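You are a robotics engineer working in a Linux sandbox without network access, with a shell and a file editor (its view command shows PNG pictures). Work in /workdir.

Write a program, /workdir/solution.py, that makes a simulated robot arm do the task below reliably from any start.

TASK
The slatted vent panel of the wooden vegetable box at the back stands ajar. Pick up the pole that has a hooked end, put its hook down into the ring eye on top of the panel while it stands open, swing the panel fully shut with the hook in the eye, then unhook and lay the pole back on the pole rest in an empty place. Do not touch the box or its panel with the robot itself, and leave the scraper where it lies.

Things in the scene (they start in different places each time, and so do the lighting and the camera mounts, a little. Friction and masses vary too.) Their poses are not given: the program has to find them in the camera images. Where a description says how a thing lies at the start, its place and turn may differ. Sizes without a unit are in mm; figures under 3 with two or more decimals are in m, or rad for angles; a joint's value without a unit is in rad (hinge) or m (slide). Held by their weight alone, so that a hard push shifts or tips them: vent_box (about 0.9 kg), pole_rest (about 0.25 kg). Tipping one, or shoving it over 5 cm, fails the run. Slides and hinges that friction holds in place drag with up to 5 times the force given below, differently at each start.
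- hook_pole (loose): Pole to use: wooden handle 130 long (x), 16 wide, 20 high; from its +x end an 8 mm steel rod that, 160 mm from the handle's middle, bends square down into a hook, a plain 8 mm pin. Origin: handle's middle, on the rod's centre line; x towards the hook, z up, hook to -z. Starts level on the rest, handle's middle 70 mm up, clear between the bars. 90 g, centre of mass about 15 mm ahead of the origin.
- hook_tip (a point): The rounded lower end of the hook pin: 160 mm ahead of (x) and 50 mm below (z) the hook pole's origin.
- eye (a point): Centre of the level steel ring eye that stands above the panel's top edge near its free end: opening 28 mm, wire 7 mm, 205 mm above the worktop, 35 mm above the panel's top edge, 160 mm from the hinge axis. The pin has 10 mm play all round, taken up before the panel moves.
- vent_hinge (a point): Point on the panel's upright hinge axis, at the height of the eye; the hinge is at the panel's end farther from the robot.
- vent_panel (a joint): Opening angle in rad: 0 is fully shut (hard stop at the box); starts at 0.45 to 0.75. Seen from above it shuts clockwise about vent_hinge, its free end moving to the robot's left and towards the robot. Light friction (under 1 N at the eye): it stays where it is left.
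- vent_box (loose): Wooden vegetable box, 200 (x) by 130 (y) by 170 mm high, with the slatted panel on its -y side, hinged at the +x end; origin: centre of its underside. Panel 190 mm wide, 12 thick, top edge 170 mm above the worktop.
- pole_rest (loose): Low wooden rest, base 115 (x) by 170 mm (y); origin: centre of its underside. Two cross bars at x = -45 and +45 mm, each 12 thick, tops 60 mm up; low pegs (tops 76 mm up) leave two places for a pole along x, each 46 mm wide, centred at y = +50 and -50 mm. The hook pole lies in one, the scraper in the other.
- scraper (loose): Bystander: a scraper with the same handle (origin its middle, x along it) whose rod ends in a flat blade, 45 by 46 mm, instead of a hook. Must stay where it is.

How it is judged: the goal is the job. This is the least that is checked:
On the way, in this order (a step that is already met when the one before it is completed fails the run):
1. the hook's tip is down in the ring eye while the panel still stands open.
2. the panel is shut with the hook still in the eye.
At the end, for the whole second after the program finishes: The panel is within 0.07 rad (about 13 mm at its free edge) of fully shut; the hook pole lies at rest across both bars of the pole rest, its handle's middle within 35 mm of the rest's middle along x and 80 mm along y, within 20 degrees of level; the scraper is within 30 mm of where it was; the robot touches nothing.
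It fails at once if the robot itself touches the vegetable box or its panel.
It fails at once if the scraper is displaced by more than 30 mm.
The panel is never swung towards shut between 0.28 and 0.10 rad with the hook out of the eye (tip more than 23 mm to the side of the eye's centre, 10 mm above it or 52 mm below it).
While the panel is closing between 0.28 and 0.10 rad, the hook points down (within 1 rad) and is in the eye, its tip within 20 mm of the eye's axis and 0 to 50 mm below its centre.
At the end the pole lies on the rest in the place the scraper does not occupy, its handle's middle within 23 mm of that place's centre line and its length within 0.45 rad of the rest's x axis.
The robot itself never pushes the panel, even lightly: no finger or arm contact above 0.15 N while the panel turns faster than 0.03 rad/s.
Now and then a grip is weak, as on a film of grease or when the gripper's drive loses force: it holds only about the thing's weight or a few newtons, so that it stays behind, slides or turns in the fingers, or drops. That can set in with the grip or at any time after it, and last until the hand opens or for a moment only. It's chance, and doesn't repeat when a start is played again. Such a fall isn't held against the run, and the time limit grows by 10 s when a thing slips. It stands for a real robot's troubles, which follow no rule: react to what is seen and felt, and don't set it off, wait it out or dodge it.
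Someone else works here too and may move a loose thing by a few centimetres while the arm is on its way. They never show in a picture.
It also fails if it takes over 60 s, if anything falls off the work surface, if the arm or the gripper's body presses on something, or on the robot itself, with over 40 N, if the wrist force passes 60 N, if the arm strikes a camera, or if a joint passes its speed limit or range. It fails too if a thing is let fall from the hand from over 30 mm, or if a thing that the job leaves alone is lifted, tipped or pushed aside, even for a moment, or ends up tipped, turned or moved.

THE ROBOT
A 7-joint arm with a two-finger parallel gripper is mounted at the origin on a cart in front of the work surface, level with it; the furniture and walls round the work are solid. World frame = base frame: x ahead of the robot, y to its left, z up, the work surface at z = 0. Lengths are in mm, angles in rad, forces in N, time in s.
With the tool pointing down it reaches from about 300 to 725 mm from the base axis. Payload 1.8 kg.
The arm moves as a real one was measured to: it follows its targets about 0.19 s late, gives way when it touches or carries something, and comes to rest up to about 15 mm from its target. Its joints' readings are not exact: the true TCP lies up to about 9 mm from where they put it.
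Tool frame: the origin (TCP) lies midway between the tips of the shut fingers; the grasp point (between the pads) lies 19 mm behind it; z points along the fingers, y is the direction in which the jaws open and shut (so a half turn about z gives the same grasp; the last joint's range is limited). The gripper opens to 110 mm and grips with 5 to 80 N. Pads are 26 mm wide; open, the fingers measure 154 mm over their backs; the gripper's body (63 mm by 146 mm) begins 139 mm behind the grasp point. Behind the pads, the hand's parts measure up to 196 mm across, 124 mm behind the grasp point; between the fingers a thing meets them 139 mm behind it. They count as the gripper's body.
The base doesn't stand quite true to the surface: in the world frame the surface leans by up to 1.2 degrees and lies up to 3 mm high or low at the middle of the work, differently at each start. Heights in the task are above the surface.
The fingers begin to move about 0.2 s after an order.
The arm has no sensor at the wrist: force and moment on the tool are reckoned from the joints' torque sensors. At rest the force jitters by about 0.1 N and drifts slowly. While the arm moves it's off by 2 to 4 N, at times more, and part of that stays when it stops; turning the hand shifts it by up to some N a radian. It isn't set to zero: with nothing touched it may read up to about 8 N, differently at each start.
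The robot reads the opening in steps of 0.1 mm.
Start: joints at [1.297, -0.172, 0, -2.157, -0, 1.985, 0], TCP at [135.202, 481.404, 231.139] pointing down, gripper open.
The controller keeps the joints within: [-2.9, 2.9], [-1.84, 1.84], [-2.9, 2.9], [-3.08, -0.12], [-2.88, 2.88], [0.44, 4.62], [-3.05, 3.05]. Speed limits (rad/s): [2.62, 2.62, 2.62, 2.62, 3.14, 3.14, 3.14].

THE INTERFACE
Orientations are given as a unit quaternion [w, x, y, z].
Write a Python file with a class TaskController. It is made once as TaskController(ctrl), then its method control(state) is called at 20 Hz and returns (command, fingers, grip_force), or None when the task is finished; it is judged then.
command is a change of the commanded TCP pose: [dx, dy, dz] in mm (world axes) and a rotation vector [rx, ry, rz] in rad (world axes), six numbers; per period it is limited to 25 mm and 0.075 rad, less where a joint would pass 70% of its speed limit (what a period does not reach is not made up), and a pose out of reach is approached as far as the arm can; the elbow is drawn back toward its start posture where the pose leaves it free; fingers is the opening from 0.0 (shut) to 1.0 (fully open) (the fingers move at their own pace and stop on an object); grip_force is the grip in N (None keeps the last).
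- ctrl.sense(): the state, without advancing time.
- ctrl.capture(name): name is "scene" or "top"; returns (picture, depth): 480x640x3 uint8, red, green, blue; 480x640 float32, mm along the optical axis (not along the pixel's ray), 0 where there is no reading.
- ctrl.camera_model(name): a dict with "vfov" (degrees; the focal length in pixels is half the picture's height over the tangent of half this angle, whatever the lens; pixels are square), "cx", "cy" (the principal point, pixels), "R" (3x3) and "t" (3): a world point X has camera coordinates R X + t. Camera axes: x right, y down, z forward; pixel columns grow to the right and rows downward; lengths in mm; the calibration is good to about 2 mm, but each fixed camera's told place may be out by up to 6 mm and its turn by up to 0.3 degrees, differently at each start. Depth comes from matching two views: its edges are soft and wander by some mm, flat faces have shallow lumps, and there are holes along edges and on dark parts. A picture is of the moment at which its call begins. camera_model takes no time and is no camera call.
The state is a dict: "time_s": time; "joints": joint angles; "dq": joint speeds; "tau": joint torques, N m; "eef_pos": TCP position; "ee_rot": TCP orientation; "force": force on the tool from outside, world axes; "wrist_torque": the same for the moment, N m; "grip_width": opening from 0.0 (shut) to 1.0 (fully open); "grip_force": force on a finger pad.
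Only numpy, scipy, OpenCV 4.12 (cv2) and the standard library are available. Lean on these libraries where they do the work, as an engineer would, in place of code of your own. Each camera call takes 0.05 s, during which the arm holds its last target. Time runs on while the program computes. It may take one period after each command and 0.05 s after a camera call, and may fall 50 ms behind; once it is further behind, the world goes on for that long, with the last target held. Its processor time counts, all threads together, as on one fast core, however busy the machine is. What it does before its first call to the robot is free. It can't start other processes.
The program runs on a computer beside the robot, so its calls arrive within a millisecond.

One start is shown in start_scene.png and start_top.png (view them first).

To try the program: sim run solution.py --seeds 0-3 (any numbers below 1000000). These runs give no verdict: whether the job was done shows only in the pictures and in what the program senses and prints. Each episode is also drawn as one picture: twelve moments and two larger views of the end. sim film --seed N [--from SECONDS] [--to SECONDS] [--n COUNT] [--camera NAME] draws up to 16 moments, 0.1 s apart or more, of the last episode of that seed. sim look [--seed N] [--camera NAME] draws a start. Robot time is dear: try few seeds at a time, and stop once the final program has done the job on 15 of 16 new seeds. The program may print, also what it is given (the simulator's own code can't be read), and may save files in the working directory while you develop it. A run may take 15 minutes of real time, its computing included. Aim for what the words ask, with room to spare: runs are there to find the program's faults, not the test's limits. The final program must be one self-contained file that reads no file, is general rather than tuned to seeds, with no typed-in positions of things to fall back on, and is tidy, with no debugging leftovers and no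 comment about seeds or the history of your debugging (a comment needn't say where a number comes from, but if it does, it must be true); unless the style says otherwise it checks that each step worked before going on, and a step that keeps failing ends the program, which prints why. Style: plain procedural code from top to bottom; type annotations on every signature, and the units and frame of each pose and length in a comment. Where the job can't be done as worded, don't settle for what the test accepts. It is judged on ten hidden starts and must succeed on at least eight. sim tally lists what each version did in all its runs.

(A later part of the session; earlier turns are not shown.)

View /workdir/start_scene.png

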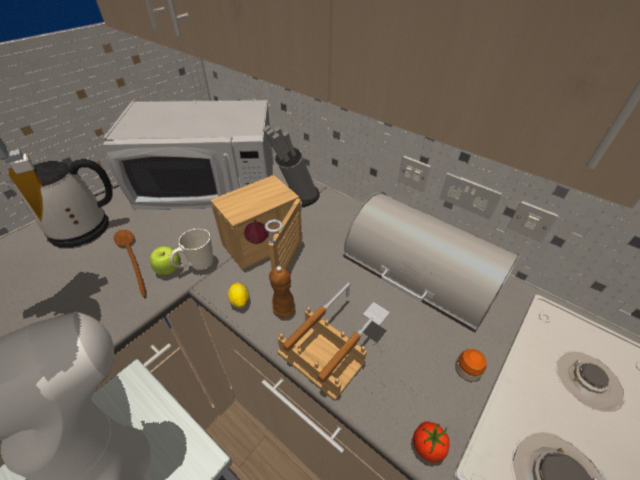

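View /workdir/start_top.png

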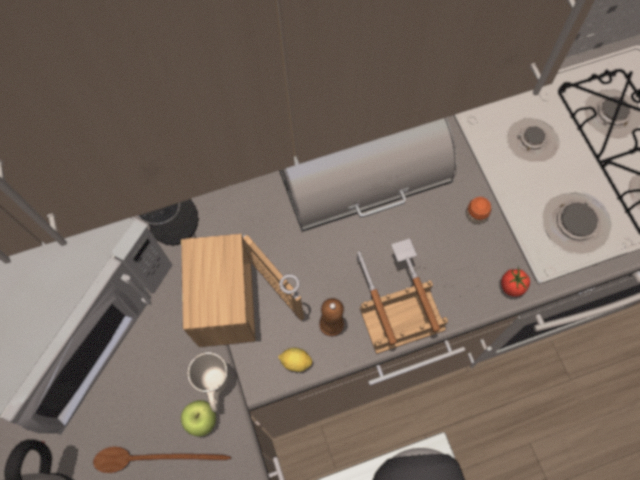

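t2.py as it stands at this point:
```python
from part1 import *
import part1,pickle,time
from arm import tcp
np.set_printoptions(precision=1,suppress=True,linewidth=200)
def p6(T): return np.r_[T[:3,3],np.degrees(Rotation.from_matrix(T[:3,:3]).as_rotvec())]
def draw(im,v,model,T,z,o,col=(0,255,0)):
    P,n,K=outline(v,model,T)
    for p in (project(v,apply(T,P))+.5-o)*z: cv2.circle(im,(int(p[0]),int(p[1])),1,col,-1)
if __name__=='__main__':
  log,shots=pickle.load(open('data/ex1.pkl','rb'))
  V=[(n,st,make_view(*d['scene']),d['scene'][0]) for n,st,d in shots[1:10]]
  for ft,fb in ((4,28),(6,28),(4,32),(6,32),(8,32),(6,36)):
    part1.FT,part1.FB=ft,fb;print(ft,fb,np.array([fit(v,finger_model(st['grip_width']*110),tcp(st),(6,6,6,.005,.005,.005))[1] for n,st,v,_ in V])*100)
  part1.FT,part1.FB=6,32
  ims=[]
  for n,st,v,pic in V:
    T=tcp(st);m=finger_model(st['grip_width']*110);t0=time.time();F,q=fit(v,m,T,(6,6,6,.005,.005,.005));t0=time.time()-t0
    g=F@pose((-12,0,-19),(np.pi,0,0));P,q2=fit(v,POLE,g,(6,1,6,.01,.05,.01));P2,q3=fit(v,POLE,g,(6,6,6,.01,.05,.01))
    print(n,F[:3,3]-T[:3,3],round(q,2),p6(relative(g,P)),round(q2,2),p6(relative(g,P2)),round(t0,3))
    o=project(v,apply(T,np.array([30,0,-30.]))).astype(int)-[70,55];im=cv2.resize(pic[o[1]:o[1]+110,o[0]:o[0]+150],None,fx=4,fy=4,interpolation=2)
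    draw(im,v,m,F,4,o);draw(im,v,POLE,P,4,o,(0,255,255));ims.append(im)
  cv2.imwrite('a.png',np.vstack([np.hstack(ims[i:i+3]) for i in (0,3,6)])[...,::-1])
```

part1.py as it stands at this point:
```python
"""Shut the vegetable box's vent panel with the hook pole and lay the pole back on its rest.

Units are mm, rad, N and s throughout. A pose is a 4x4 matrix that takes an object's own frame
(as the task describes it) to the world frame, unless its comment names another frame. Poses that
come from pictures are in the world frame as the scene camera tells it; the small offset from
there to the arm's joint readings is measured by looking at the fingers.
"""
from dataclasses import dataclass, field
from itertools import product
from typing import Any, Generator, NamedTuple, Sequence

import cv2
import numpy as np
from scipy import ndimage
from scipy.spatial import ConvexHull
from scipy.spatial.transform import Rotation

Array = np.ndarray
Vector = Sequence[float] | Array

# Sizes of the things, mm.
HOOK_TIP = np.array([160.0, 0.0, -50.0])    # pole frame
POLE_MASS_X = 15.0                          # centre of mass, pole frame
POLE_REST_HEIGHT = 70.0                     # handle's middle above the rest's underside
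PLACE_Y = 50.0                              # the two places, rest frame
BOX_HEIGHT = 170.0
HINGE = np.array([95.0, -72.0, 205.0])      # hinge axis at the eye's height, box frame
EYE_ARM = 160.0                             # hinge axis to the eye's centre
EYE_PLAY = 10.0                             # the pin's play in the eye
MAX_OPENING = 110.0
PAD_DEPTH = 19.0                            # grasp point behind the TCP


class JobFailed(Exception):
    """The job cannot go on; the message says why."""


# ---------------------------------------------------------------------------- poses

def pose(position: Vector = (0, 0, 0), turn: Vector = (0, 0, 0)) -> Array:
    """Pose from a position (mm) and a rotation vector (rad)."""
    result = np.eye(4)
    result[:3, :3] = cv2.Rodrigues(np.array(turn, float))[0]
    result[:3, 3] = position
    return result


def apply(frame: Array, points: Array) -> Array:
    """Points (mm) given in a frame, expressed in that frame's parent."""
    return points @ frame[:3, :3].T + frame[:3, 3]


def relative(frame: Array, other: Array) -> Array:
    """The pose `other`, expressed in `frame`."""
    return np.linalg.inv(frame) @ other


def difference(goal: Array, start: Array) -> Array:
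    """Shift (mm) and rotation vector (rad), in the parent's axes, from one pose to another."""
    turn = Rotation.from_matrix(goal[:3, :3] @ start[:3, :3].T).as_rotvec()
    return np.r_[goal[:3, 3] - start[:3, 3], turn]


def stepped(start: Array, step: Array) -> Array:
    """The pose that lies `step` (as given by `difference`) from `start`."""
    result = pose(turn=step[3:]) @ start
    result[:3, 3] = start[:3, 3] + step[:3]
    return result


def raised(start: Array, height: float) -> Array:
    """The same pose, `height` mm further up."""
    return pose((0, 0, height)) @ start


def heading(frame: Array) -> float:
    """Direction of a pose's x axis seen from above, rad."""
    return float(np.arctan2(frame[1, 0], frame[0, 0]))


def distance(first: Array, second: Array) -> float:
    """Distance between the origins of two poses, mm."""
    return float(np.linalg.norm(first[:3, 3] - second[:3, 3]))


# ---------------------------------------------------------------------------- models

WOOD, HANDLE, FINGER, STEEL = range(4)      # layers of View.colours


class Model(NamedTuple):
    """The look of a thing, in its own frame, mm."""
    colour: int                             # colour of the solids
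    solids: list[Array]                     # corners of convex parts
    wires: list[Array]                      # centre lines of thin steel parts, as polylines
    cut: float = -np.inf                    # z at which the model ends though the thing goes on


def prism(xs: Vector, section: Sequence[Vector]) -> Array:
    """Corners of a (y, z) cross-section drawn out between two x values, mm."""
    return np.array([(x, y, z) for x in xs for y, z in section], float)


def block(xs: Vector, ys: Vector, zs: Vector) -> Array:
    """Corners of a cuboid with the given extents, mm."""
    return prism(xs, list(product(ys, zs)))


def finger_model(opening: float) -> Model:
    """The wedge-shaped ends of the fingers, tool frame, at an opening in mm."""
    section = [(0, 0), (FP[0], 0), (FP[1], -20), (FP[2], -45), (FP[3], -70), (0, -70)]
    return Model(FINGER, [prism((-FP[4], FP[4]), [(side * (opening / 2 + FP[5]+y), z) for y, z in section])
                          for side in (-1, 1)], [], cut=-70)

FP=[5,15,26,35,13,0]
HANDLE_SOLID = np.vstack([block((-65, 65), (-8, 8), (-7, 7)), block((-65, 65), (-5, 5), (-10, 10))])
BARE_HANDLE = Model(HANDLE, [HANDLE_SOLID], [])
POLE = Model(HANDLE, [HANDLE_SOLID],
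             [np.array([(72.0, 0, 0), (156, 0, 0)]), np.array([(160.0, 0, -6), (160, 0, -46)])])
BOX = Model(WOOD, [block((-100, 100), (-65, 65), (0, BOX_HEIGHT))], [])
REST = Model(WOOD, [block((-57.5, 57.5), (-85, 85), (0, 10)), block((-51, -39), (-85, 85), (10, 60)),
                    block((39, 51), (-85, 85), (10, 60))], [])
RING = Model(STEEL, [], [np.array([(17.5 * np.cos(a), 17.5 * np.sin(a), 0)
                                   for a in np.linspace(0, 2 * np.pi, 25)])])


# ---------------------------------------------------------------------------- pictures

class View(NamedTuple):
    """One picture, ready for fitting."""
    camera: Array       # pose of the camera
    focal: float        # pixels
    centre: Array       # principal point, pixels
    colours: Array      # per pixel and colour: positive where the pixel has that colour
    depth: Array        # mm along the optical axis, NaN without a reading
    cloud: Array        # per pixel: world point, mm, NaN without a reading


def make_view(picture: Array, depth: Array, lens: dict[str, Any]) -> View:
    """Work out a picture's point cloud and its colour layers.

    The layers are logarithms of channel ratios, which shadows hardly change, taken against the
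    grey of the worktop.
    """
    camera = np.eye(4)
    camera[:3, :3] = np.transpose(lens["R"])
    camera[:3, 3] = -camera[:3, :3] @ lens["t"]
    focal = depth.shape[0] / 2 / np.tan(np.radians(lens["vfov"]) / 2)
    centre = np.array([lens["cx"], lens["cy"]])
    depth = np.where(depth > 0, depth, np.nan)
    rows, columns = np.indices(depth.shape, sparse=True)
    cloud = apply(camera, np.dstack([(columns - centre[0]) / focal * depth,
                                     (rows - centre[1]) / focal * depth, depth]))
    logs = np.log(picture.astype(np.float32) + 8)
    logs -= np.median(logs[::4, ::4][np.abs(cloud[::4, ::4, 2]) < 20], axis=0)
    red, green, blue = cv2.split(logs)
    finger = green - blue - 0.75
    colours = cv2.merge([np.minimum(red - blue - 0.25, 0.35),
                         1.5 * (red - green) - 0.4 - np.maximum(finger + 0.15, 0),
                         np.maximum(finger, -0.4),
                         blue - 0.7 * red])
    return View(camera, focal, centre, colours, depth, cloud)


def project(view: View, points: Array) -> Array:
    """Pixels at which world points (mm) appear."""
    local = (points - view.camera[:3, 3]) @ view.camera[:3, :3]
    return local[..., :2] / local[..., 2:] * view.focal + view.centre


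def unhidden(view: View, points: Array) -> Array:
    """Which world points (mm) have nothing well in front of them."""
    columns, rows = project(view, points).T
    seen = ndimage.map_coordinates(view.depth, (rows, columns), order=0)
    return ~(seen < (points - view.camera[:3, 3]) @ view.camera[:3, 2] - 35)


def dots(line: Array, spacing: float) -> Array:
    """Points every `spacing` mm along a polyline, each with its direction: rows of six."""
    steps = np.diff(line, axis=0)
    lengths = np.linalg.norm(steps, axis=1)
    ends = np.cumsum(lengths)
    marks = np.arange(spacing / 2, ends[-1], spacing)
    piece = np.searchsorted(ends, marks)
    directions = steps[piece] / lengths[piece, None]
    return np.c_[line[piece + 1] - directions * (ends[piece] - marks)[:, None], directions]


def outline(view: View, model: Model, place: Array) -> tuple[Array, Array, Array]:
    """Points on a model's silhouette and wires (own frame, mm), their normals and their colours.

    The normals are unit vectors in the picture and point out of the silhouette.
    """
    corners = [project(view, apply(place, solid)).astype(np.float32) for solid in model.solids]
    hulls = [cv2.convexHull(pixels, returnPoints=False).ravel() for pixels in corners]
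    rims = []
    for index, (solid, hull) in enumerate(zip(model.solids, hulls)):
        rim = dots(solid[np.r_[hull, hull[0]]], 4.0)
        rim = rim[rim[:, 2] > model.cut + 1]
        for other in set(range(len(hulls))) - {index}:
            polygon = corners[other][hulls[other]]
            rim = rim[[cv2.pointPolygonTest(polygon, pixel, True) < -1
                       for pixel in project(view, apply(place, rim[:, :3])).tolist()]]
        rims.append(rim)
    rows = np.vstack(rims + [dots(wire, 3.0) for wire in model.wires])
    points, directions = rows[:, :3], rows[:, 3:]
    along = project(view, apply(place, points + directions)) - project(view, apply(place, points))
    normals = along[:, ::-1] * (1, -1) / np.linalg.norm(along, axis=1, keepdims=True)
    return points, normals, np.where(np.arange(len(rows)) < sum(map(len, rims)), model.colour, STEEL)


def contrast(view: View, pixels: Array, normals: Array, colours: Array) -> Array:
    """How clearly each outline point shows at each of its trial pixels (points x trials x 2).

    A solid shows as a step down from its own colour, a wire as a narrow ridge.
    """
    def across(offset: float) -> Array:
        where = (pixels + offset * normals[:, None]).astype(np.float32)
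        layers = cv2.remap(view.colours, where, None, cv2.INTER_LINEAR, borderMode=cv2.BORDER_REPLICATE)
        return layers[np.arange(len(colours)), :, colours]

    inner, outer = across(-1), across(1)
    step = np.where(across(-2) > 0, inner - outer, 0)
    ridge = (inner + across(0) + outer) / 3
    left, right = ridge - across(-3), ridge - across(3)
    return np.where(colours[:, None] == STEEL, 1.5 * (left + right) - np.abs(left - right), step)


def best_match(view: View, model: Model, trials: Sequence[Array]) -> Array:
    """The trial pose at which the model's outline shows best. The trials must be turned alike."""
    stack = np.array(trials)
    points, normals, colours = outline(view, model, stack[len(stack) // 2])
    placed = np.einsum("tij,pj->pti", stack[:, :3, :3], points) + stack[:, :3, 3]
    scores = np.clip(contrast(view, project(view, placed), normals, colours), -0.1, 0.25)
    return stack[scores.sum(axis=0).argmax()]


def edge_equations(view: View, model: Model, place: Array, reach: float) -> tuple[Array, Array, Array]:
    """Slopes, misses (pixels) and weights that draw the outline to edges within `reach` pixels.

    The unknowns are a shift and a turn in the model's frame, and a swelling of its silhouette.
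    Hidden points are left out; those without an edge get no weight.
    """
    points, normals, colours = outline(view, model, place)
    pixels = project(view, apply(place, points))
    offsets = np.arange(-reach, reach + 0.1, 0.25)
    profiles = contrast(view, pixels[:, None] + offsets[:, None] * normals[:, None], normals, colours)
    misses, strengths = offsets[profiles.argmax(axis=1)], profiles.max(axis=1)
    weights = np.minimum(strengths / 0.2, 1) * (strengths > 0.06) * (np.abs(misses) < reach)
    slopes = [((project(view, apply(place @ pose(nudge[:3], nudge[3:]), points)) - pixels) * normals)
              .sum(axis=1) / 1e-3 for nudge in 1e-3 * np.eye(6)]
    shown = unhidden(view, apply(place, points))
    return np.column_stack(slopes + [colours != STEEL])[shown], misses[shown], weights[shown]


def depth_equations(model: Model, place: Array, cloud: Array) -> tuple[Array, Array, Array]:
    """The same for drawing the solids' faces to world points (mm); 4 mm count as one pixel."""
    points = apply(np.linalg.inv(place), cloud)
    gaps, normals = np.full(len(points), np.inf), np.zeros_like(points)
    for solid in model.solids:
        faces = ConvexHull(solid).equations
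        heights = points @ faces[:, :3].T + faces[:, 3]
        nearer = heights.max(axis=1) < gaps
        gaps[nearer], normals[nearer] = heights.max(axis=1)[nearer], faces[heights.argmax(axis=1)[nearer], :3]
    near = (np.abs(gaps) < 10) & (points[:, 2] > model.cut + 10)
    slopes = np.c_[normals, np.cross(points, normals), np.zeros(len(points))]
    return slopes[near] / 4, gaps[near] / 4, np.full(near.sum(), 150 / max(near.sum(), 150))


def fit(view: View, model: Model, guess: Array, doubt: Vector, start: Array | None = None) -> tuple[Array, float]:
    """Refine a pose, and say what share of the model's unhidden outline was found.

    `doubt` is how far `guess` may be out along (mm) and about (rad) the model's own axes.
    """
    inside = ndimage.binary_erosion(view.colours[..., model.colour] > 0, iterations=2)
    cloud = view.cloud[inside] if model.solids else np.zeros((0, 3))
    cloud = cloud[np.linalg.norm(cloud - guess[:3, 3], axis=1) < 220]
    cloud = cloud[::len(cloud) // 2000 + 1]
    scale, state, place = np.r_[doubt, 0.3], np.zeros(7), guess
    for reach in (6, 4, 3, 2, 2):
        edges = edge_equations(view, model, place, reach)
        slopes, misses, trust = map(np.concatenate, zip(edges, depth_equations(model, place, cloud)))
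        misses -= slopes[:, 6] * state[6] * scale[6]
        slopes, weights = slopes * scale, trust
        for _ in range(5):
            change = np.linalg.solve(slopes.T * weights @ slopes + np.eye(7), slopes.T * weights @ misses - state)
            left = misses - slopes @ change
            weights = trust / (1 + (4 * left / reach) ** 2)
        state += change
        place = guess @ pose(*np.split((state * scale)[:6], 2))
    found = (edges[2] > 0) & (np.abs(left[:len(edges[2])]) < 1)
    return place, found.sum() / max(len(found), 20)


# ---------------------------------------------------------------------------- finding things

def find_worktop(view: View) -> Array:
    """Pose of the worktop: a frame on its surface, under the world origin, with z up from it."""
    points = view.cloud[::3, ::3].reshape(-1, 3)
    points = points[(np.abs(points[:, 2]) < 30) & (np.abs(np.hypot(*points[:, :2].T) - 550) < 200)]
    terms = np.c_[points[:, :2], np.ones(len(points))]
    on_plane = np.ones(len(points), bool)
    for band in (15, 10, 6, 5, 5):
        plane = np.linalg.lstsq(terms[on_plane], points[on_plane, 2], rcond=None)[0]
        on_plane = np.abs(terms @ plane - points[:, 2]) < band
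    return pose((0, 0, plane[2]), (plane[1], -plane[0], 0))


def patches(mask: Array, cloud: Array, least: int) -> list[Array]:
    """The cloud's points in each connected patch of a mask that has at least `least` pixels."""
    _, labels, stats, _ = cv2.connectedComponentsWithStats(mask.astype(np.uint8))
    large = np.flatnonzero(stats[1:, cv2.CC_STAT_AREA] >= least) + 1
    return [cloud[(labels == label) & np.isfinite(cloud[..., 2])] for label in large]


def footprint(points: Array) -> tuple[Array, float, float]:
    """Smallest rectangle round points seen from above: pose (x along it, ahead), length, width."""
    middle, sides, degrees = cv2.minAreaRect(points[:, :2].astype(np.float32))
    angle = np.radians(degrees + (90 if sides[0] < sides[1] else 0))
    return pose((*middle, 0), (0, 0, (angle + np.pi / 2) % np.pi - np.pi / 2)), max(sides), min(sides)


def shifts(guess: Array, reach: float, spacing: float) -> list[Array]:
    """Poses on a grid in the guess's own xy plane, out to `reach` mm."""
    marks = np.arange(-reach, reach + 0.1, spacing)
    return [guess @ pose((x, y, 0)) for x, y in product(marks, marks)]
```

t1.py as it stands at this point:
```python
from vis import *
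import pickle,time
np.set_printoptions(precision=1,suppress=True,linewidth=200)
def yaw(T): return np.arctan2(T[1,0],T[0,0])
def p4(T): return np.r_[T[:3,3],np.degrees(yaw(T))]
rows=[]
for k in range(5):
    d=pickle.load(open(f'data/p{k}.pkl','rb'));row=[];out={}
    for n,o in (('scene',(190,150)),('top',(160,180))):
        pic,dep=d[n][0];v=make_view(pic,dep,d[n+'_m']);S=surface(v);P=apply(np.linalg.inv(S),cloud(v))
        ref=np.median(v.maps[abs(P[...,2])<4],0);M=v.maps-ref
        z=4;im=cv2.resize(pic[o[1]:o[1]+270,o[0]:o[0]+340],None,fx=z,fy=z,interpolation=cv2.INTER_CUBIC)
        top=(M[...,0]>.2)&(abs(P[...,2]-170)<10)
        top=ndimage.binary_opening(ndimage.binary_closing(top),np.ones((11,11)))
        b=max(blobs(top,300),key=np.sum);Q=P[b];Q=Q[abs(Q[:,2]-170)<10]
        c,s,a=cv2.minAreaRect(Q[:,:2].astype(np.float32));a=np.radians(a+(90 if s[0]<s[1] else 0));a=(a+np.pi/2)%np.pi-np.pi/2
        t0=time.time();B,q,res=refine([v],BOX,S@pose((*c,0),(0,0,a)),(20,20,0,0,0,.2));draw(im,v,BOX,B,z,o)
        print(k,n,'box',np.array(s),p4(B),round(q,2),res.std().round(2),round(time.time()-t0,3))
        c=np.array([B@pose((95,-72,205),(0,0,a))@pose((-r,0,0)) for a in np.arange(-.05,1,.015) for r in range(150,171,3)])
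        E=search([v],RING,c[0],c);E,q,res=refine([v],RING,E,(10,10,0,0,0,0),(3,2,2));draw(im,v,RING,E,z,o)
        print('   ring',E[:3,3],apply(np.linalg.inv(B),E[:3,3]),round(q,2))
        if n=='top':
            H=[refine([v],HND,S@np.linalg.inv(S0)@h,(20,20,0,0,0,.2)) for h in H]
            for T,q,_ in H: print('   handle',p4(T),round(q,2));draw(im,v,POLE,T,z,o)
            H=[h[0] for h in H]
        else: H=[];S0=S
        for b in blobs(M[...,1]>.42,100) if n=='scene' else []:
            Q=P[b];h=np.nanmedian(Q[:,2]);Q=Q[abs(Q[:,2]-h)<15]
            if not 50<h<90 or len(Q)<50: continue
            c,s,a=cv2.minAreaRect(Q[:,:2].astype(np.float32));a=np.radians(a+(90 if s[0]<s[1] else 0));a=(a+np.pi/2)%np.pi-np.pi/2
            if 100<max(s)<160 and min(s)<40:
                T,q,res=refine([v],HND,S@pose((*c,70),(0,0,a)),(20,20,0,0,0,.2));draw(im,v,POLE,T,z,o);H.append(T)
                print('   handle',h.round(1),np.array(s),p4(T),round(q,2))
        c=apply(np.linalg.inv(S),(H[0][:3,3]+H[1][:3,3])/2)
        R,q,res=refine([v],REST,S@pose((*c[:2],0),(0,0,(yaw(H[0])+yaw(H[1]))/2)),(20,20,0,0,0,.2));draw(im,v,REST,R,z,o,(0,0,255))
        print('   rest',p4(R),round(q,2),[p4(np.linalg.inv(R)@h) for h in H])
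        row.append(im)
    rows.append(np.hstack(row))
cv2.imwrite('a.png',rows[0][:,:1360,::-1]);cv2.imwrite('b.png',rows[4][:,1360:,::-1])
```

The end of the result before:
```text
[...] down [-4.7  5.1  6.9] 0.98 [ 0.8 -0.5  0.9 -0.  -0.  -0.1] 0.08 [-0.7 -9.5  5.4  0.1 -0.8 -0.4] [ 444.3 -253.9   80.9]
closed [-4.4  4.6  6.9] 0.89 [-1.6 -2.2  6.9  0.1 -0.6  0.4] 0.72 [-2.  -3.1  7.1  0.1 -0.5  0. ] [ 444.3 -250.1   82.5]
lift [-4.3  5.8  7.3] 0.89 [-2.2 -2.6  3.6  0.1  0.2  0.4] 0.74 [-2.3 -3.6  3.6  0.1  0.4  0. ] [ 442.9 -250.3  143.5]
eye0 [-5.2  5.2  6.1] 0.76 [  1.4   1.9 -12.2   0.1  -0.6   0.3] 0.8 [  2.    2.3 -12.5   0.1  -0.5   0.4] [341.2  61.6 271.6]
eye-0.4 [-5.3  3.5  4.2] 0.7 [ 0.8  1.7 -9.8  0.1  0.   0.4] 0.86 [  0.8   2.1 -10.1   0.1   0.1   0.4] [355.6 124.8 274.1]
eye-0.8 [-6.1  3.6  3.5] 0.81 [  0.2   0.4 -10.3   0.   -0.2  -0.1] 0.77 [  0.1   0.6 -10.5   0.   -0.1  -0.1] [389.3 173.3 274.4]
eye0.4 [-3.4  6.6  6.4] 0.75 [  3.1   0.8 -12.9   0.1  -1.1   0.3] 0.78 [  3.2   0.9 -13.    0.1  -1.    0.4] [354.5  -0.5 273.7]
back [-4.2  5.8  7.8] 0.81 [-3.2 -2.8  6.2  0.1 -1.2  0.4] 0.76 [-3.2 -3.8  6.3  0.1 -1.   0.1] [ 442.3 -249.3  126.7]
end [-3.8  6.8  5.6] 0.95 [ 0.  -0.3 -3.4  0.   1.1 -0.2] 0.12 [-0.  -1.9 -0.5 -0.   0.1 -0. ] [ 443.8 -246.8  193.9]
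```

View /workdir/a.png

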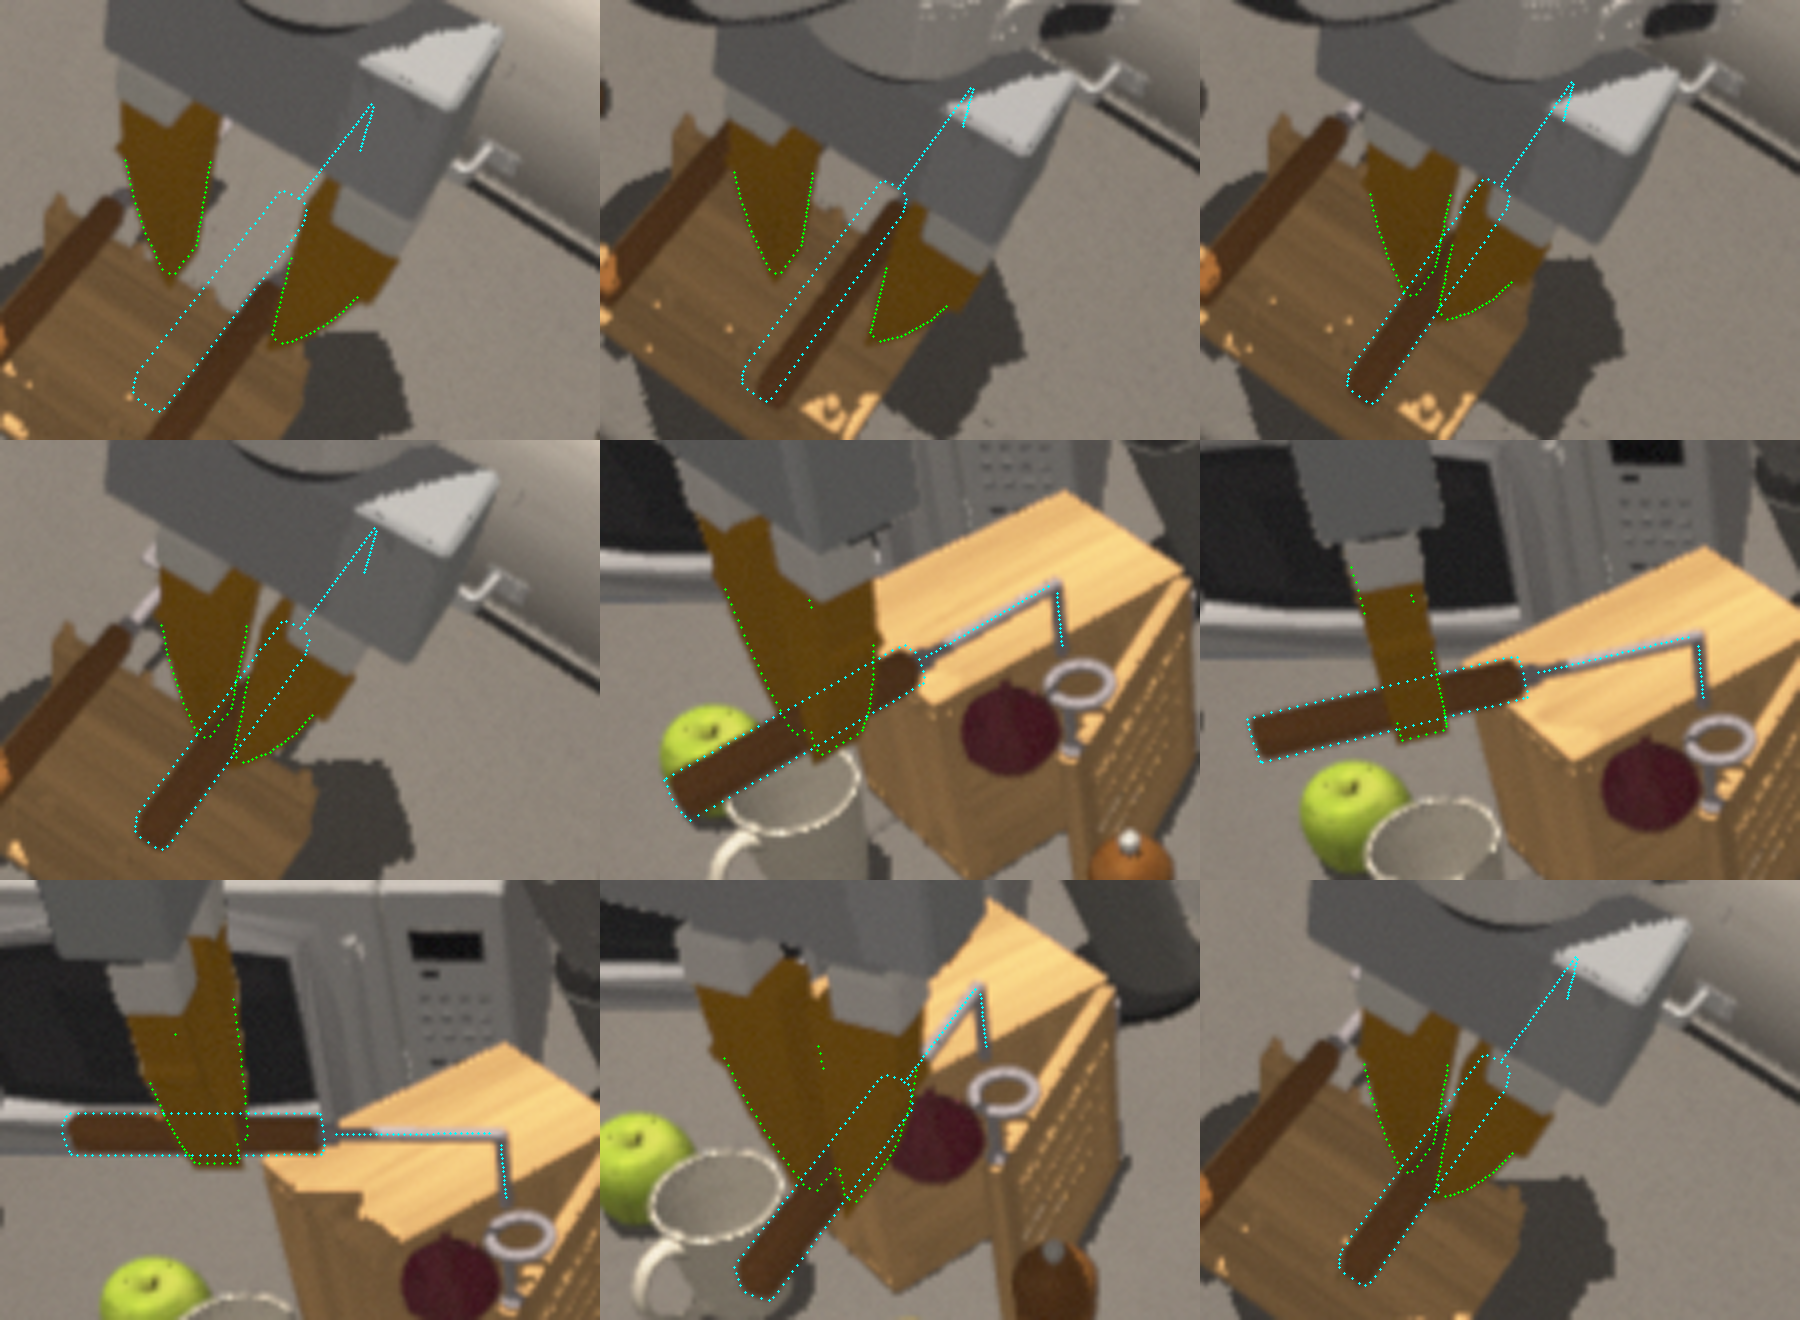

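```bash
cd /workdir; python3 - <<'E'
s=open('part1.py').read()
s=s.replace("[(0, 0), (FP[0], 0), (FP[1], -20), (FP[2], -45), (FP[3], -70), (0, -70)]","[(0.5, 0), (6.5, 0), (17.5, -20), (27, -45), (34.5, -70), (0.5, -70)]")
s=s.replace("FP=[5,15,26,35,13,0]\n","\n").replace("prism((-FP[4], FP[4]), [(side * (opening / 2 + FP[5]+y)","prism((-11.5, 11.5), [(side * (opening / 2 + y)")
s=s.replace("near = (np.abs(gaps) < 10)","near = (np.abs(gaps) < 15)")
s=s.replace("""    points, normals, colours = outline(view, model, stack[len(stack) // 2])
""","""    rows = outline(view, model, stack[len(stack) // 2])
    points, normals, colours = (row[::len(row) // 100 + 1] for row in rows)
""").replace(", start: Array | None = None","")
s=s[:s.index("def shifts(")]
open('part1.py','w').write(s)
E
cat > part2.py <<'E'
def track(view: View, model: Model, last: Array, reach: float) -> tuple[Array, float]:
    """Find a thing again that may have been slid by up to `reach` mm and turned a little."""
    marks = np.arange(-reach, reach + 0.1, 3.0)
    moves = np.tile(np.eye(4), (len(marks) ** 2, 1, 1))
    moves[:, :2, 3] = list(product(marks, marks))
    trials = [last @ moves @ pose(turn=(0, 0, turn)) for turn in np.linspace(-0.18, 0.18, 7)]
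    return fit(view, model, best_match(view, model, np.vstack(trials)), (5, 5, 1, 0, 0, 0.05))


def find_box(view: View, worktop: Array) -> Array:
    """Pose of the vegetable box, found by its wooden lid."""
    cloud = apply(np.linalg.inv(worktop), view.cloud)
    lid = (view.colours[..., WOOD] > 0) & (np.abs(cloud[..., 2] - BOX_HEIGHT) < 10)
    lid = ndimage.binary_opening(ndimage.binary_closing(lid), np.ones((9, 9)))
    for points in sorted(patches(lid, cloud, 300), key=len, reverse=True):
        box, seen = track(view, BOX, worktop @ footprint(points)[0], 24)
        if seen > 0.45:
            return box
    raise JobFailed("cannot find the vegetable box")


def eye_at(box: Array, opening: float) -> Array:
    """Pose of the eye at a panel opening (rad); its y axis points the way the panel shuts."""
    return box @ pose(HINGE, (0, 0, opening)) @ pose((-EYE_ARM, 0, 0))


def find_eye(view: View, box: Array) -> tuple[Array, float]:
    """Pose of the eye (as in `eye_at`) and the panel's opening, rad."""
    trials = [eye_at(box, opening) @ pose((out, 0, 0))
              for opening in np.arange(-0.05, 1.0, 0.012) for out in (-4, -2, 0, 2, 4)]
    eye, seen = fit(view, RING, best_match(view, RING, trials), (3, 3, 0, 0, 0, 0))
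    if seen < 0.5:
        raise JobFailed("cannot find the ring eye")
    arm = HINGE - relative(box, eye)[:3, 3]
    return eye, float(np.arctan2(arm[1], arm[0]))


def find_handles(view: View, worktop: Array) -> list[Array]:
    """Poses of all tool handles that lie level, x pointing away from the robot."""
    cloud = apply(np.linalg.inv(worktop), view.cloud)
    handles = []
    for points in patches((view.colours[..., HANDLE] > 0) & ~(np.abs(cloud[..., 2] - 50) > 70), cloud, 120):
        height = np.median(points[:, 2]) if len(points) > 60 else np.nan
        points = points[np.abs(points[:, 2] - height) < 15]
        if len(points) > 60:
            place, length, width = footprint(points)
            if 100 < length < 160 and width < 40:
                handles.append(worktop @ raised(place, height - 6))
    return handles


def blade_points(view: View, handle: Array) -> int:
    """How many depth readings lie where a scraper with this handle would have its blade."""
    x, y, z = apply(np.linalg.inv(handle), view.cloud[::2, ::2]).reshape(-1, 3).T
    return int(np.sum((np.abs(x - 135) < 25) & (np.abs(np.abs(y) - 15) < 7) & (np.abs(z) < 12)))


@dataclass
class Things:
    """Where things were last seen."""
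    worktop: Array
    box: Array
    eye: Array
    opening: float      # of the panel, rad
    rest: Array
    place: Array        # pose of the pole when it lies in its place, rest frame
    pole: Array


def survey(view: View) -> Things:
    """Find everything in a picture with the arm out of the way and both tools on the rest."""
    worktop = find_worktop(view)
    box = find_box(view, worktop)
    handles = [relative(worktop, handle) for handle in find_handles(view, worktop)]
    handles = [handle for handle in handles if abs(handle[2, 3] - POLE_REST_HEIGHT) < 15]
    if len(handles) != 2:
        raise JobFailed(f"expected two handles on the rest but saw {len(handles)}")
    middle = stepped(handles[0], difference(handles[1], handles[0]) / 2)
    rest, seen = track(view, REST, worktop @ raised(middle, -middle[2, 3]), 24)
    if seen < 0.5:
        raise JobFailed("cannot find the pole rest")
    handles = [track(view, BARE_HANDLE, worktop @ raised(handle, POLE_REST_HEIGHT - handle[2, 3]), 12)[0]
               for handle in handles]
    pole, scraper = sorted(handles, key=lambda handle: blade_points(view, handle))
    place = pose((0, -np.sign(relative(rest, scraper)[1, 3]) * PLACE_Y, POLE_REST_HEIGHT))
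    return Things(worktop, box, *find_eye(view, box), rest, place, pole)


# ---------------------------------------------------------------------------- the arm

PERIOD = 0.05
STEP_LIMITS = (24.0, 0.07)                  # mm and rad in one period
FAST, SLOW = 300.0, 70.0                    # mm/s
TURN_SPEED = 0.9                            # rad/s
GRIP = 60.0                                 # N
OPEN = 52.0                                 # finger opening for taking and leaving the handle, mm
# Per joint: link length (mm), offset (mm) and twist (rad) in the modified Denavit-Hartenberg form.
LINKS = [(0, 333, 0), (0, 0, -np.pi / 2), (0, 316, np.pi / 2), (82.5, 0, np.pi / 2),
         (-82.5, 384, -np.pi / 2), (0, 0, np.pi / 2), (88, 0, np.pi / 2)]
# Per joint: how far its target is led ahead to overcome its friction, rad.
FRICTION_LEAD = np.array([0.003, 0.009, 0.003, 0.009, 0.013, 0.013, 0.015])

Steps = Generator[Array, None, Any]         # yields one arm command per period


class PoleLost(Exception):
    """The pole is no longer between the fingers."""


@dataclass
class Robot:
    """The robot's state and orders. `aims`, `due` and `target` are TCP poses by the joint readings."""
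    ctrl: Any
    state: dict[str, Any]
    aims: list[Array]                       # the last three poses along the planned path
    due: Array                              # where the lagging arm should be by now
    target: Array                           # the pose commanded so far
    trim: Array = field(default_factory=lambda: np.zeros(6))    # summed tracking error, mm and rad
    lean: Array = field(default_factory=lambda: np.zeros(7))    # joints' way of travel, -1 to 1
    offset: Array = field(default_factory=lambda: np.zeros(3))  # TCP as seen minus TCP as read, mm
    opening: float = OPEN                   # ordered finger opening, mm
    grip: float = GRIP                      # ordered grip, N
    held: Array | None = None               # pose of the held pole, tool frame


def read_tcp(state: dict[str, Any]) -> Array:
    """Pose of the TCP by the joint readings."""
    return pose(state["eef_pos"], Rotation.from_quat(np.roll(state["ee_rot"], -1)).as_rotvec())


def hand(robot: Robot) -> Array:
    """Pose of the TCP as the camera would see it."""
    return pose(robot.offset) @ read_tcp(robot.state)


def jacobian(state: dict[str, Any]) -> Array:
    """TCP shift (mm) and turn (rad) in world axes per rad of each joint."""
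    frame, columns = np.eye(4), []
    for (length, offset, twist), angle in zip(LINKS, state["joints"]):
        frame = frame @ pose((length, 0, 0), (twist, 0, 0)) @ pose((0, 0, offset), (0, 0, angle))
        columns.append(np.r_[np.cross(frame[:3, 2], state["eef_pos"] - frame[:3, 3]), frame[:3, 2]])
    return np.transpose(columns)


def servo(robot: Robot, aim: Array) -> Steps:
    """Spend one period steering for `aim` (by the joint readings), making up for friction and sag."""
    slopes = jacobian(robot.state)
    joint_steps = np.linalg.pinv(slopes) @ difference(aim, robot.aims[-1])
    robot.lean = np.clip(robot.lean + joint_steps / 0.002, -1, 1)
    robot.aims = robot.aims[1:] + [aim]
    robot.due = stepped(robot.due, 0.3 * difference(robot.aims[0], robot.due))
    error = difference(robot.due, read_tcp(robot.state))
    robot.trim += 0.15 * error
    wanted = stepped(aim, robot.trim + 0.4 * error + slopes @ (robot.lean * FRICTION_LEAD))
    step = difference(wanted, robot.target)
    step /= max(1, *(np.linalg.norm(step.reshape(2, 3), axis=1) / STEP_LIMITS))
    robot.target = stepped(robot.target, step)
    yield step
    if np.linalg.norm(robot.state["force"]) > 30:
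        raise JobFailed("the arm has run into something")
    if robot.held is not None and robot.state["grip_width"] * MAX_OPENING < 6:
        raise PoleLost


def pause(robot: Robot, periods: int) -> Steps:
    """Hold the last target."""
    for _ in range(periods):
        yield np.zeros(6)


def move(robot: Robot, waypoints: Sequence[Array], speed: float, tolerance: float = 2.5) -> Steps:
    """Take the TCP smoothly through poses at `speed` mm/s and let it settle to `tolerance` mm."""
    start = robot.aims[-1]
    path = np.array([np.zeros(6)] + [difference(pose(-robot.offset) @ goal, start) for goal in waypoints])
    legs = np.linalg.norm(np.diff(path, axis=0).reshape(-1, 2, 3), axis=2) / (speed, TURN_SPEED)
    times = np.r_[0, np.cumsum(legs.max(axis=1) + 1e-6)]
    window = 7 if speed > 2 * SLOW else 3
    ticks = PERIOD * np.arange(2 - window, times[-1] / PERIOD + window)
    samples = np.transpose([np.interp(ticks, times, column) for column in path.T])
    for _ in range(2):
        samples = ndimage.uniform_filter1d(samples, window, axis=0, mode="nearest")
    for sample in samples:
        yield from servo(robot, stepped(start, sample))
    goal = stepped(start, path[-1])
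    for _ in range(16):
        yield from servo(robot, goal)
        error = difference(goal, read_tcp(robot.state))
        if np.linalg.norm(error[:3]) + 80 * np.linalg.norm(error[3:]) < tolerance:
            break


def move_pole(robot: Robot, waypoints: Sequence[Array], speed: float, tolerance: float = 2.5) -> Steps:
    """Like `move`, for poses of the held pole."""
    yield from move(robot, [goal @ np.linalg.inv(robot.held) for goal in waypoints], speed, tolerance)


def look(robot: Robot) -> View:
    """Take a picture, and the robot's state at that moment."""
    robot.state = robot.ctrl.sense()
    return make_view(*robot.ctrl.capture("scene"), robot.ctrl.camera_model("scene"))


def look_at_hand(robot: Robot) -> View:
    """Take a picture and, if the fingers show in it, renew the offset of the joint readings."""
    view = look(robot)
    model = finger_model(robot.state["grip_width"] * MAX_OPENING)
    fingers, seen = fit(view, model, hand(robot), (6, 6, 6, 0.005, 0.005, 0.005))
    if seen > 0.5:
        robot.offset = fingers[:3, 3] - robot.state["eef_pos"]
    return view


def check_grip(robot: Robot, view: View) -> bool:
    """Measure anew how the pole sits in the fingers, and say whether the grip has held."""
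    before = robot.held
    pivot = hand(robot) @ pose((0, 0, -PAD_DEPTH))
    seat = pose((0, 0, PAD_DEPTH)) @ before
    slides = np.array([pose((x, 0, z)) for x in np.arange(-30, 31, 3) for z in np.arange(-9, 25, 3)])
    doubt = (4, 0.7, 4, 0.01, 0.04, 0.01)
    pole, seen = fit(view, POLE, pivot @ seat, doubt)
    if seen < 0.6:
        trials = [best_match(view, POLE, pivot @ slides @ pose(turn=(0, pitch, 0)) @ seat)
                  for pitch in np.arange(-1.6, 1.61, 0.08)]
        fits = [fit(view, POLE, trial, doubt) for trial in trials]
        pole, seen = max(fits + [(pole, seen)], key=lambda result: result[1])
    robot.held = relative(hand(robot), pole)
    slip = difference(robot.held, before)
    print("   grip", np.round(slip, 3), round(seen, 2), robot.state["grip_force"])
    return (np.linalg.norm(slip[:3]) < 6 and np.linalg.norm(slip[3:]) < 0.08
            and robot.state["grip_force"] > robot.grip / 2)


# ---------------------------------------------------------------------------- the job

TRIES = 4
TRAVEL_HEIGHT = 290.0                       # of the pole or the empty TCP: clears the eye, mm
HOOK_ABOVE, HOOK_IN = 22.0, -20.0           # the hook's tip above the eye's centre, mm
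SHUT = 0.03                                 # panel opening that counts as shut, rad


def at_travel_height(things: Things, place: Array) -> Array:
    """The same pose at the height at which the arm travels."""
    return raised(place, TRAVEL_HEIGHT - relative(things.worktop, place)[2, 3])


def track_rest(view: View, things: Things) -> None:
    """Follow the rest, and the pole with it, in case it has been moved."""
    rest, seen = track(view, REST, things.rest, 51)
    if seen < 0.4:
        raise JobFailed("lost sight of the pole rest")
    things.pole = rest @ relative(things.rest, things.pole)
    things.rest = rest


def track_panel(view: View, things: Things) -> None:
    """Follow the box and its panel."""
    box, seen = fit(view, BOX, things.box, (5, 5, 1, 0, 0, 0.05))
    if seen < 0.5 or distance(box, things.box) > 4:
        box, seen = track(view, BOX, things.box, 51)
    if seen < 0.35:
        raise JobFailed("lost sight of the vegetable box")
    things.box = box
    things.eye, things.opening = find_eye(view, box)


def grasp_pose(things: Things) -> Array:
    """TCP pose that puts the pads on the pole's centre of mass, but clear of the rest's bars."""
    along = min(POLE_MASS_X, 20 - relative(things.rest, things.pole)[0, 3])
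    return things.pole @ pose((along, 0, -PAD_DEPTH - 3), (np.pi, 0, 0))


def release(robot: Robot) -> Steps:
    """Open the fingers and wait for them."""
    robot.held, robot.opening = None, OPEN
    for _ in range(20):
        yield from pause(robot, 1)
        if robot.state["grip_width"] * MAX_OPENING > OPEN - 4:
            break


def pick_up(robot: Robot, things: Things) -> Steps:
    """From above the pole, grip it and lift it clear of the rest. Returns whether the grip holds."""
    for _ in range(TRIES):
        view = look_at_hand(robot)
        track_rest(view, things)
        things.pole, seen = track(view, BARE_HANDLE, things.pole, 42)
        if seen < 0.4:
            raise JobFailed("lost sight of the pole")
        grasp = grasp_pose(things)
        miss = relative(grasp, hand(robot))[:3, 3]
        print("   pick", np.round(miss, 1), round(seen, 2), np.round(robot.offset, 1))
        if np.linalg.norm(miss) < 4.5:
            break
        if np.linalg.norm(miss[:2]) > 20:
            yield from move(robot, [raised(hand(robot), max(miss[2] + 60, 0)), raised(grasp, 60)], 2 * SLOW)
        else:
            yield from move(robot, [raised(grasp, np.clip(-miss[2], 0, 45)), grasp], SLOW)
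    else:
        raise JobFailed("cannot bring the fingers round the pole's handle")
    robot.opening, robot.grip = 0.0, GRIP
    for _ in range(20):
        yield from pause(robot, 1)
        if robot.state["grip_force"] > 0.9 * GRIP:
            break
    robot.held = relative(hand(robot), things.pole)
    robot.held = pose((robot.held[0, 3], 0, robot.held[2, 3]), (np.pi, 0, 0))
    yield from move(robot, [raised(grasp, 25)], SLOW, 6)
    return check_grip(robot, look_at_hand(robot))


def hook_pose(things: Things, eye: Array, facing: float, height: float) -> Array:
    """Pose of the level pole, heading `facing` rad, with its tip `height` mm above an eye pose."""
    tip = relative(things.worktop, eye)[:3, 3] + (0, 0, height)
    return things.worktop @ pose(tip, (0, 0, facing)) @ pose(-HOOK_TIP)


def tip_in_eye_frame(robot: Robot, things: Things) -> Array:
    """Where the hook's tip is, eye frame, mm."""
    return apply(relative(things.eye, hand(robot) @ robot.held), HOOK_TIP)


def hook_in(robot: Robot, things: Things, facing: float) -> Steps:
    """From above the eye, line the hook up and lower it in. Returns whether the grip still holds."""
    for _ in range(2 * TRIES):
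        view = look_at_hand(robot)
        track_panel(view, things)
        if not check_grip(robot, view):
            return False
        tip = tip_in_eye_frame(robot, things)
        print("   tip", np.round(tip, 1), round(things.opening, 3), np.round(robot.offset, 1))
        aside = np.linalg.norm(tip[:2])
        if aside < EYE_PLAY + 2 and tip[2] < HOOK_IN / 2:
            return True
        if aside < 4:
            yield from move_pole(robot, [hook_pose(things, things.eye, facing, HOOK_IN)], 0.7 * SLOW, 4)
        else:
            clear = raised(hand(robot) @ robot.held, max(HOOK_ABOVE - tip[2], 0))
            yield from move_pole(robot, [clear, hook_pose(things, things.eye, facing, HOOK_ABOVE)], SLOW)
    raise JobFailed("cannot get the hook into the eye")


def swing_shut(robot: Robot, things: Things, facing: float) -> Steps:
    """Draw the eye along its arc until the panel is shut. Returns whether the grip still holds."""
    lead = EYE_PLAY
    for _ in range(TRIES):
        arc = [eye_at(things.box, opening) @ pose((0, lead, 0))
               for opening in np.linspace(things.opening, 0, 12)]
        yield from move_pole(robot, [hook_pose(things, eye, facing, HOOK_IN) for eye in arc], SLOW)
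        view = look_at_hand(robot)
        track_panel(view, things)
        holds = check_grip(robot, view)
        tip = tip_in_eye_frame(robot, things)
        print("   swung", np.round(tip, 1), round(things.opening, 3), np.round(relative(things.box, things.eye)[:3, 3], 1), np.round(things.box[:3, 3], 1))
        if things.opening < SHUT or not holds:
            return holds
        lead = np.clip(tip[1], EYE_PLAY, EYE_PLAY + 5)
    raise JobFailed("the panel will not shut")


def unhook(robot: Robot, things: Things) -> Steps:
    """Bring the pin to the middle of the eye, lift it out, and look at the panel again."""
    tip = tip_in_eye_frame(robot, things)
    pole = hand(robot) @ robot.held
    if tip[2] < HOOK_ABOVE / 2:
        if np.linalg.norm(tip[:2]) < 2 * EYE_PLAY:
            pole = pose(-things.eye[:3, :2] @ tip[:2]) @ pole
            yield from move_pole(robot, [pole], SLOW, 4)
        yield from move_pole(robot, [raised(pole, HOOK_ABOVE - tip[2])], SLOW, 6)
    view = look_at_hand(robot)
    track_panel(view, things)
    check_grip(robot, view)
    print("   out", np.round(tip_in_eye_frame(robot, things), 1), round(things.opening, 3))


def shut_panel(robot: Robot, things: Things) -> Steps:
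    """Carry the pole to the eye and shut the panel with it; gives up early if the grip slips."""
    sight = things.eye[:3, 3] - look(robot).camera[:3, 3]
    facing = np.arctan2(sight[1], sight[0]) - 0.95      # the camera then sees the hook from the side
    above = hook_pose(things, things.eye, facing, HOOK_ABOVE)
    start = at_travel_height(things, hand(robot) @ robot.held)
    yield from move_pole(robot, [start, at_travel_height(things, above), above], FAST)
    if (yield from hook_in(robot, things, facing)):
        yield from swing_shut(robot, things, facing)
    yield from unhook(robot, things)


def put_down(robot: Robot, things: Things) -> Steps:
    """Lay the pole in its place on the rest, let go and draw back."""
    pole, place = hand(robot) @ robot.held, things.rest @ things.place
    if distance(pole, place) > 60:
        route = [at_travel_height(things, pole), at_travel_height(things, place), raised(place, 45)]
        yield from move_pole(robot, route, FAST, 6)
    view = look_at_hand(robot)
    track_rest(view, things)
    check_grip(robot, view)
    things.pole = place = things.rest @ things.place
    yield from move_pole(robot, [raised(place, 25), place], SLOW, 4)
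    yield from release(robot)
    yield from move(robot, [raised(hand(robot), 70)], 2 * SLOW, 8)


def lies_in_place(robot: Robot, things: Things) -> bool:
    """Look whether the pole lies across both bars in its place."""
    view = look(robot)
    track_rest(view, things)
    things.pole, seen = track(view, BARE_HANDLE, things.pole, 42)
    miss = relative(things.rest @ things.place, things.pole)
    print("   placed", np.round(miss[:3, 3], 1), round(heading(miss), 3), round(seen, 2))
    return seen > 0.4 and abs(miss[0, 3]) < 20 and abs(miss[1, 3]) < 16


def do_job(robot: Robot) -> Steps:
    """The whole job. After a slip the pole is laid down and gripped afresh."""
    things = survey(look(robot))
    above = raised(grasp_pose(things), 65)
    start, end = at_travel_height(things, hand(robot)), at_travel_height(things, above)
    halfway = stepped(start, difference(end, start) / 2)
    halfway[:2, 3] *= 400 / np.linalg.norm(halfway[:2, 3])      # swing round the base, not past it
    yield from move(robot, [raised(hand(robot), 30), halfway, end, above], FAST, 6)
    for _ in range(TRIES):
        try:
            holds = yield from pick_up(robot, things)
            if holds and things.opening > SHUT:
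                yield from shut_panel(robot, things)
            yield from put_down(robot, things)
        except PoleLost:
            print("lost")
            yield from pause(robot, 20)
            raise JobFailed("dropped")
        if lies_in_place(robot, things) and things.opening < SHUT:
            return
    raise JobFailed("the pole keeps slipping")


class TaskController:
    """Runs `do_job`, one command per period."""

    def __init__(self, ctrl: Any) -> None:
        state = ctrl.sense()
        tcp = read_tcp(state)
        self.robot = Robot(ctrl, state, [tcp] * 3, tcp, tcp)
        self.steps = do_job(self.robot)

    def control(self, state: dict[str, Any]) -> tuple[Array, float, float] | None:
        self.robot.state = state
        try:
            step = next(self.steps)
        except StopIteration:
            return None
        except JobFailed as reason:
            print(f"Stopped: {reason}")
            return None
        return step, self.robot.opening / MAX_OPENING, self.robot.grip
E
cat > hook.py <<'E'


# ---- dev harness
import pickle as _pk, builtins as _b
_TC=TaskController
class _C:
    def __init__(s,c): s.c=c;s.shots=[]
    def sense(s): return s.c.sense()
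    def camera_model(s,n): return s.c.camera_model(n)
    def capture(s,n):
        st=s.c.sense();r=s.c.capture(n);s.shots.append((st,n,r[0],r[1].astype(np.float16),s.c.camera_model(n)));return r
_ctl=[None]
def print(*a): _b.print('%.1f'%_ctl[0].robot.state['time_s'],*a)
class TaskController(_TC):
    def __init__(s,c):
        s.cc=_C(c);s.log=[];_ctl[0]=s;s.name='%d'%abs(c.camera_model('scene')['t'][0]*100);super().__init__(s.cc);_b.print('log',s.name)
    def control(s,st):
        try: r=super().control(st)
        except Exception:
            import traceback;_b.print(traceback.format_exc());r=None
        R=s.robot;s.log.append((st,R.aims[-1],R.due,R.target,R.opening,R.grip))
        if r is None or 57<st['time_s']<57.2: _pk.dump((s.log,s.cc.shots),open(f'/workdir/data/r{s.name}.pkl','wb'))
        return r
E
cat part1.py part2.py > solution.py; cat solution.py hook.py > dev.py
cat > t4.py <<'E'
from solution import *
import pickle,time
from t2 import p6
for k in range(5):
    d=pickle.load(open(f'data/p{k}.pkl','rb'));t0=time.time();v=make_view(*d['scene'][0],d['scene_m']);t1=time.time();t=survey(v)
    print(k,round(t1-t0,2),round(time.time()-t1,2),p6(relative(t.worktop,t.box)),round(t.opening,3),relative(eye_at(t.box,t.opening),t.eye)[:3,3],p6(relative(t.worktop,t.rest)),p6(relative(t.rest,t.pole)),[blade_points(v,h) for h in find_handles(v,t.worktop)])
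E
python3 t4.py
```

```text
0 0.03 0.21 [570.3 198.1  -0.5   0.    0.   -4.5] 0.471 [ 0.5 -0.  -0. ] [ 442.  -200.3    1.4    0.     0.     5.4] [  5.8 -49.1  67.5   0.    0.    0.2] [28, 0]
1 0.03 0.19 [601.9 117.8  -0.2   0.   -0.   -7.4] 0.51 [1.3 0.  0. ] [ 443.4 -262.8    1.3   -0.    -0.     3.6] [-2.9 50.8 67.8  0.  -0.   0. ] [0, 37]
2 0.01 0.2 [659.  238.6  -0.4  -0.   -0.   -3.5] 0.586 [ 0.2 -0.   0. ] [ 414.1 -148.2    1.2   -0.    -0.     7.1] [  0.7 -48.9  67.8   0.   -0.    0.3] [26, 0]
3 0.01 0.21 [562.5 225.4  -0.4  -0.   -0.  -11. ] 0.712 [ 2. -0.  0.] [ 445.  -200.2    1.5   -0.     0.     6.7] [  2.8 -48.8  67.8  -0.    0.    0.4] [30, 0]
4 0.01 0.2 [616.7 169.1   0.5  -0.   -0.  -11.8] 0.654 [ 0.9 -0.   0. ] [ 433.3 -290.5    1.9   -0.     0.     4.1] [ 3.3 51.4 67.9  0.  -0.   0.5] [0, 48]
```

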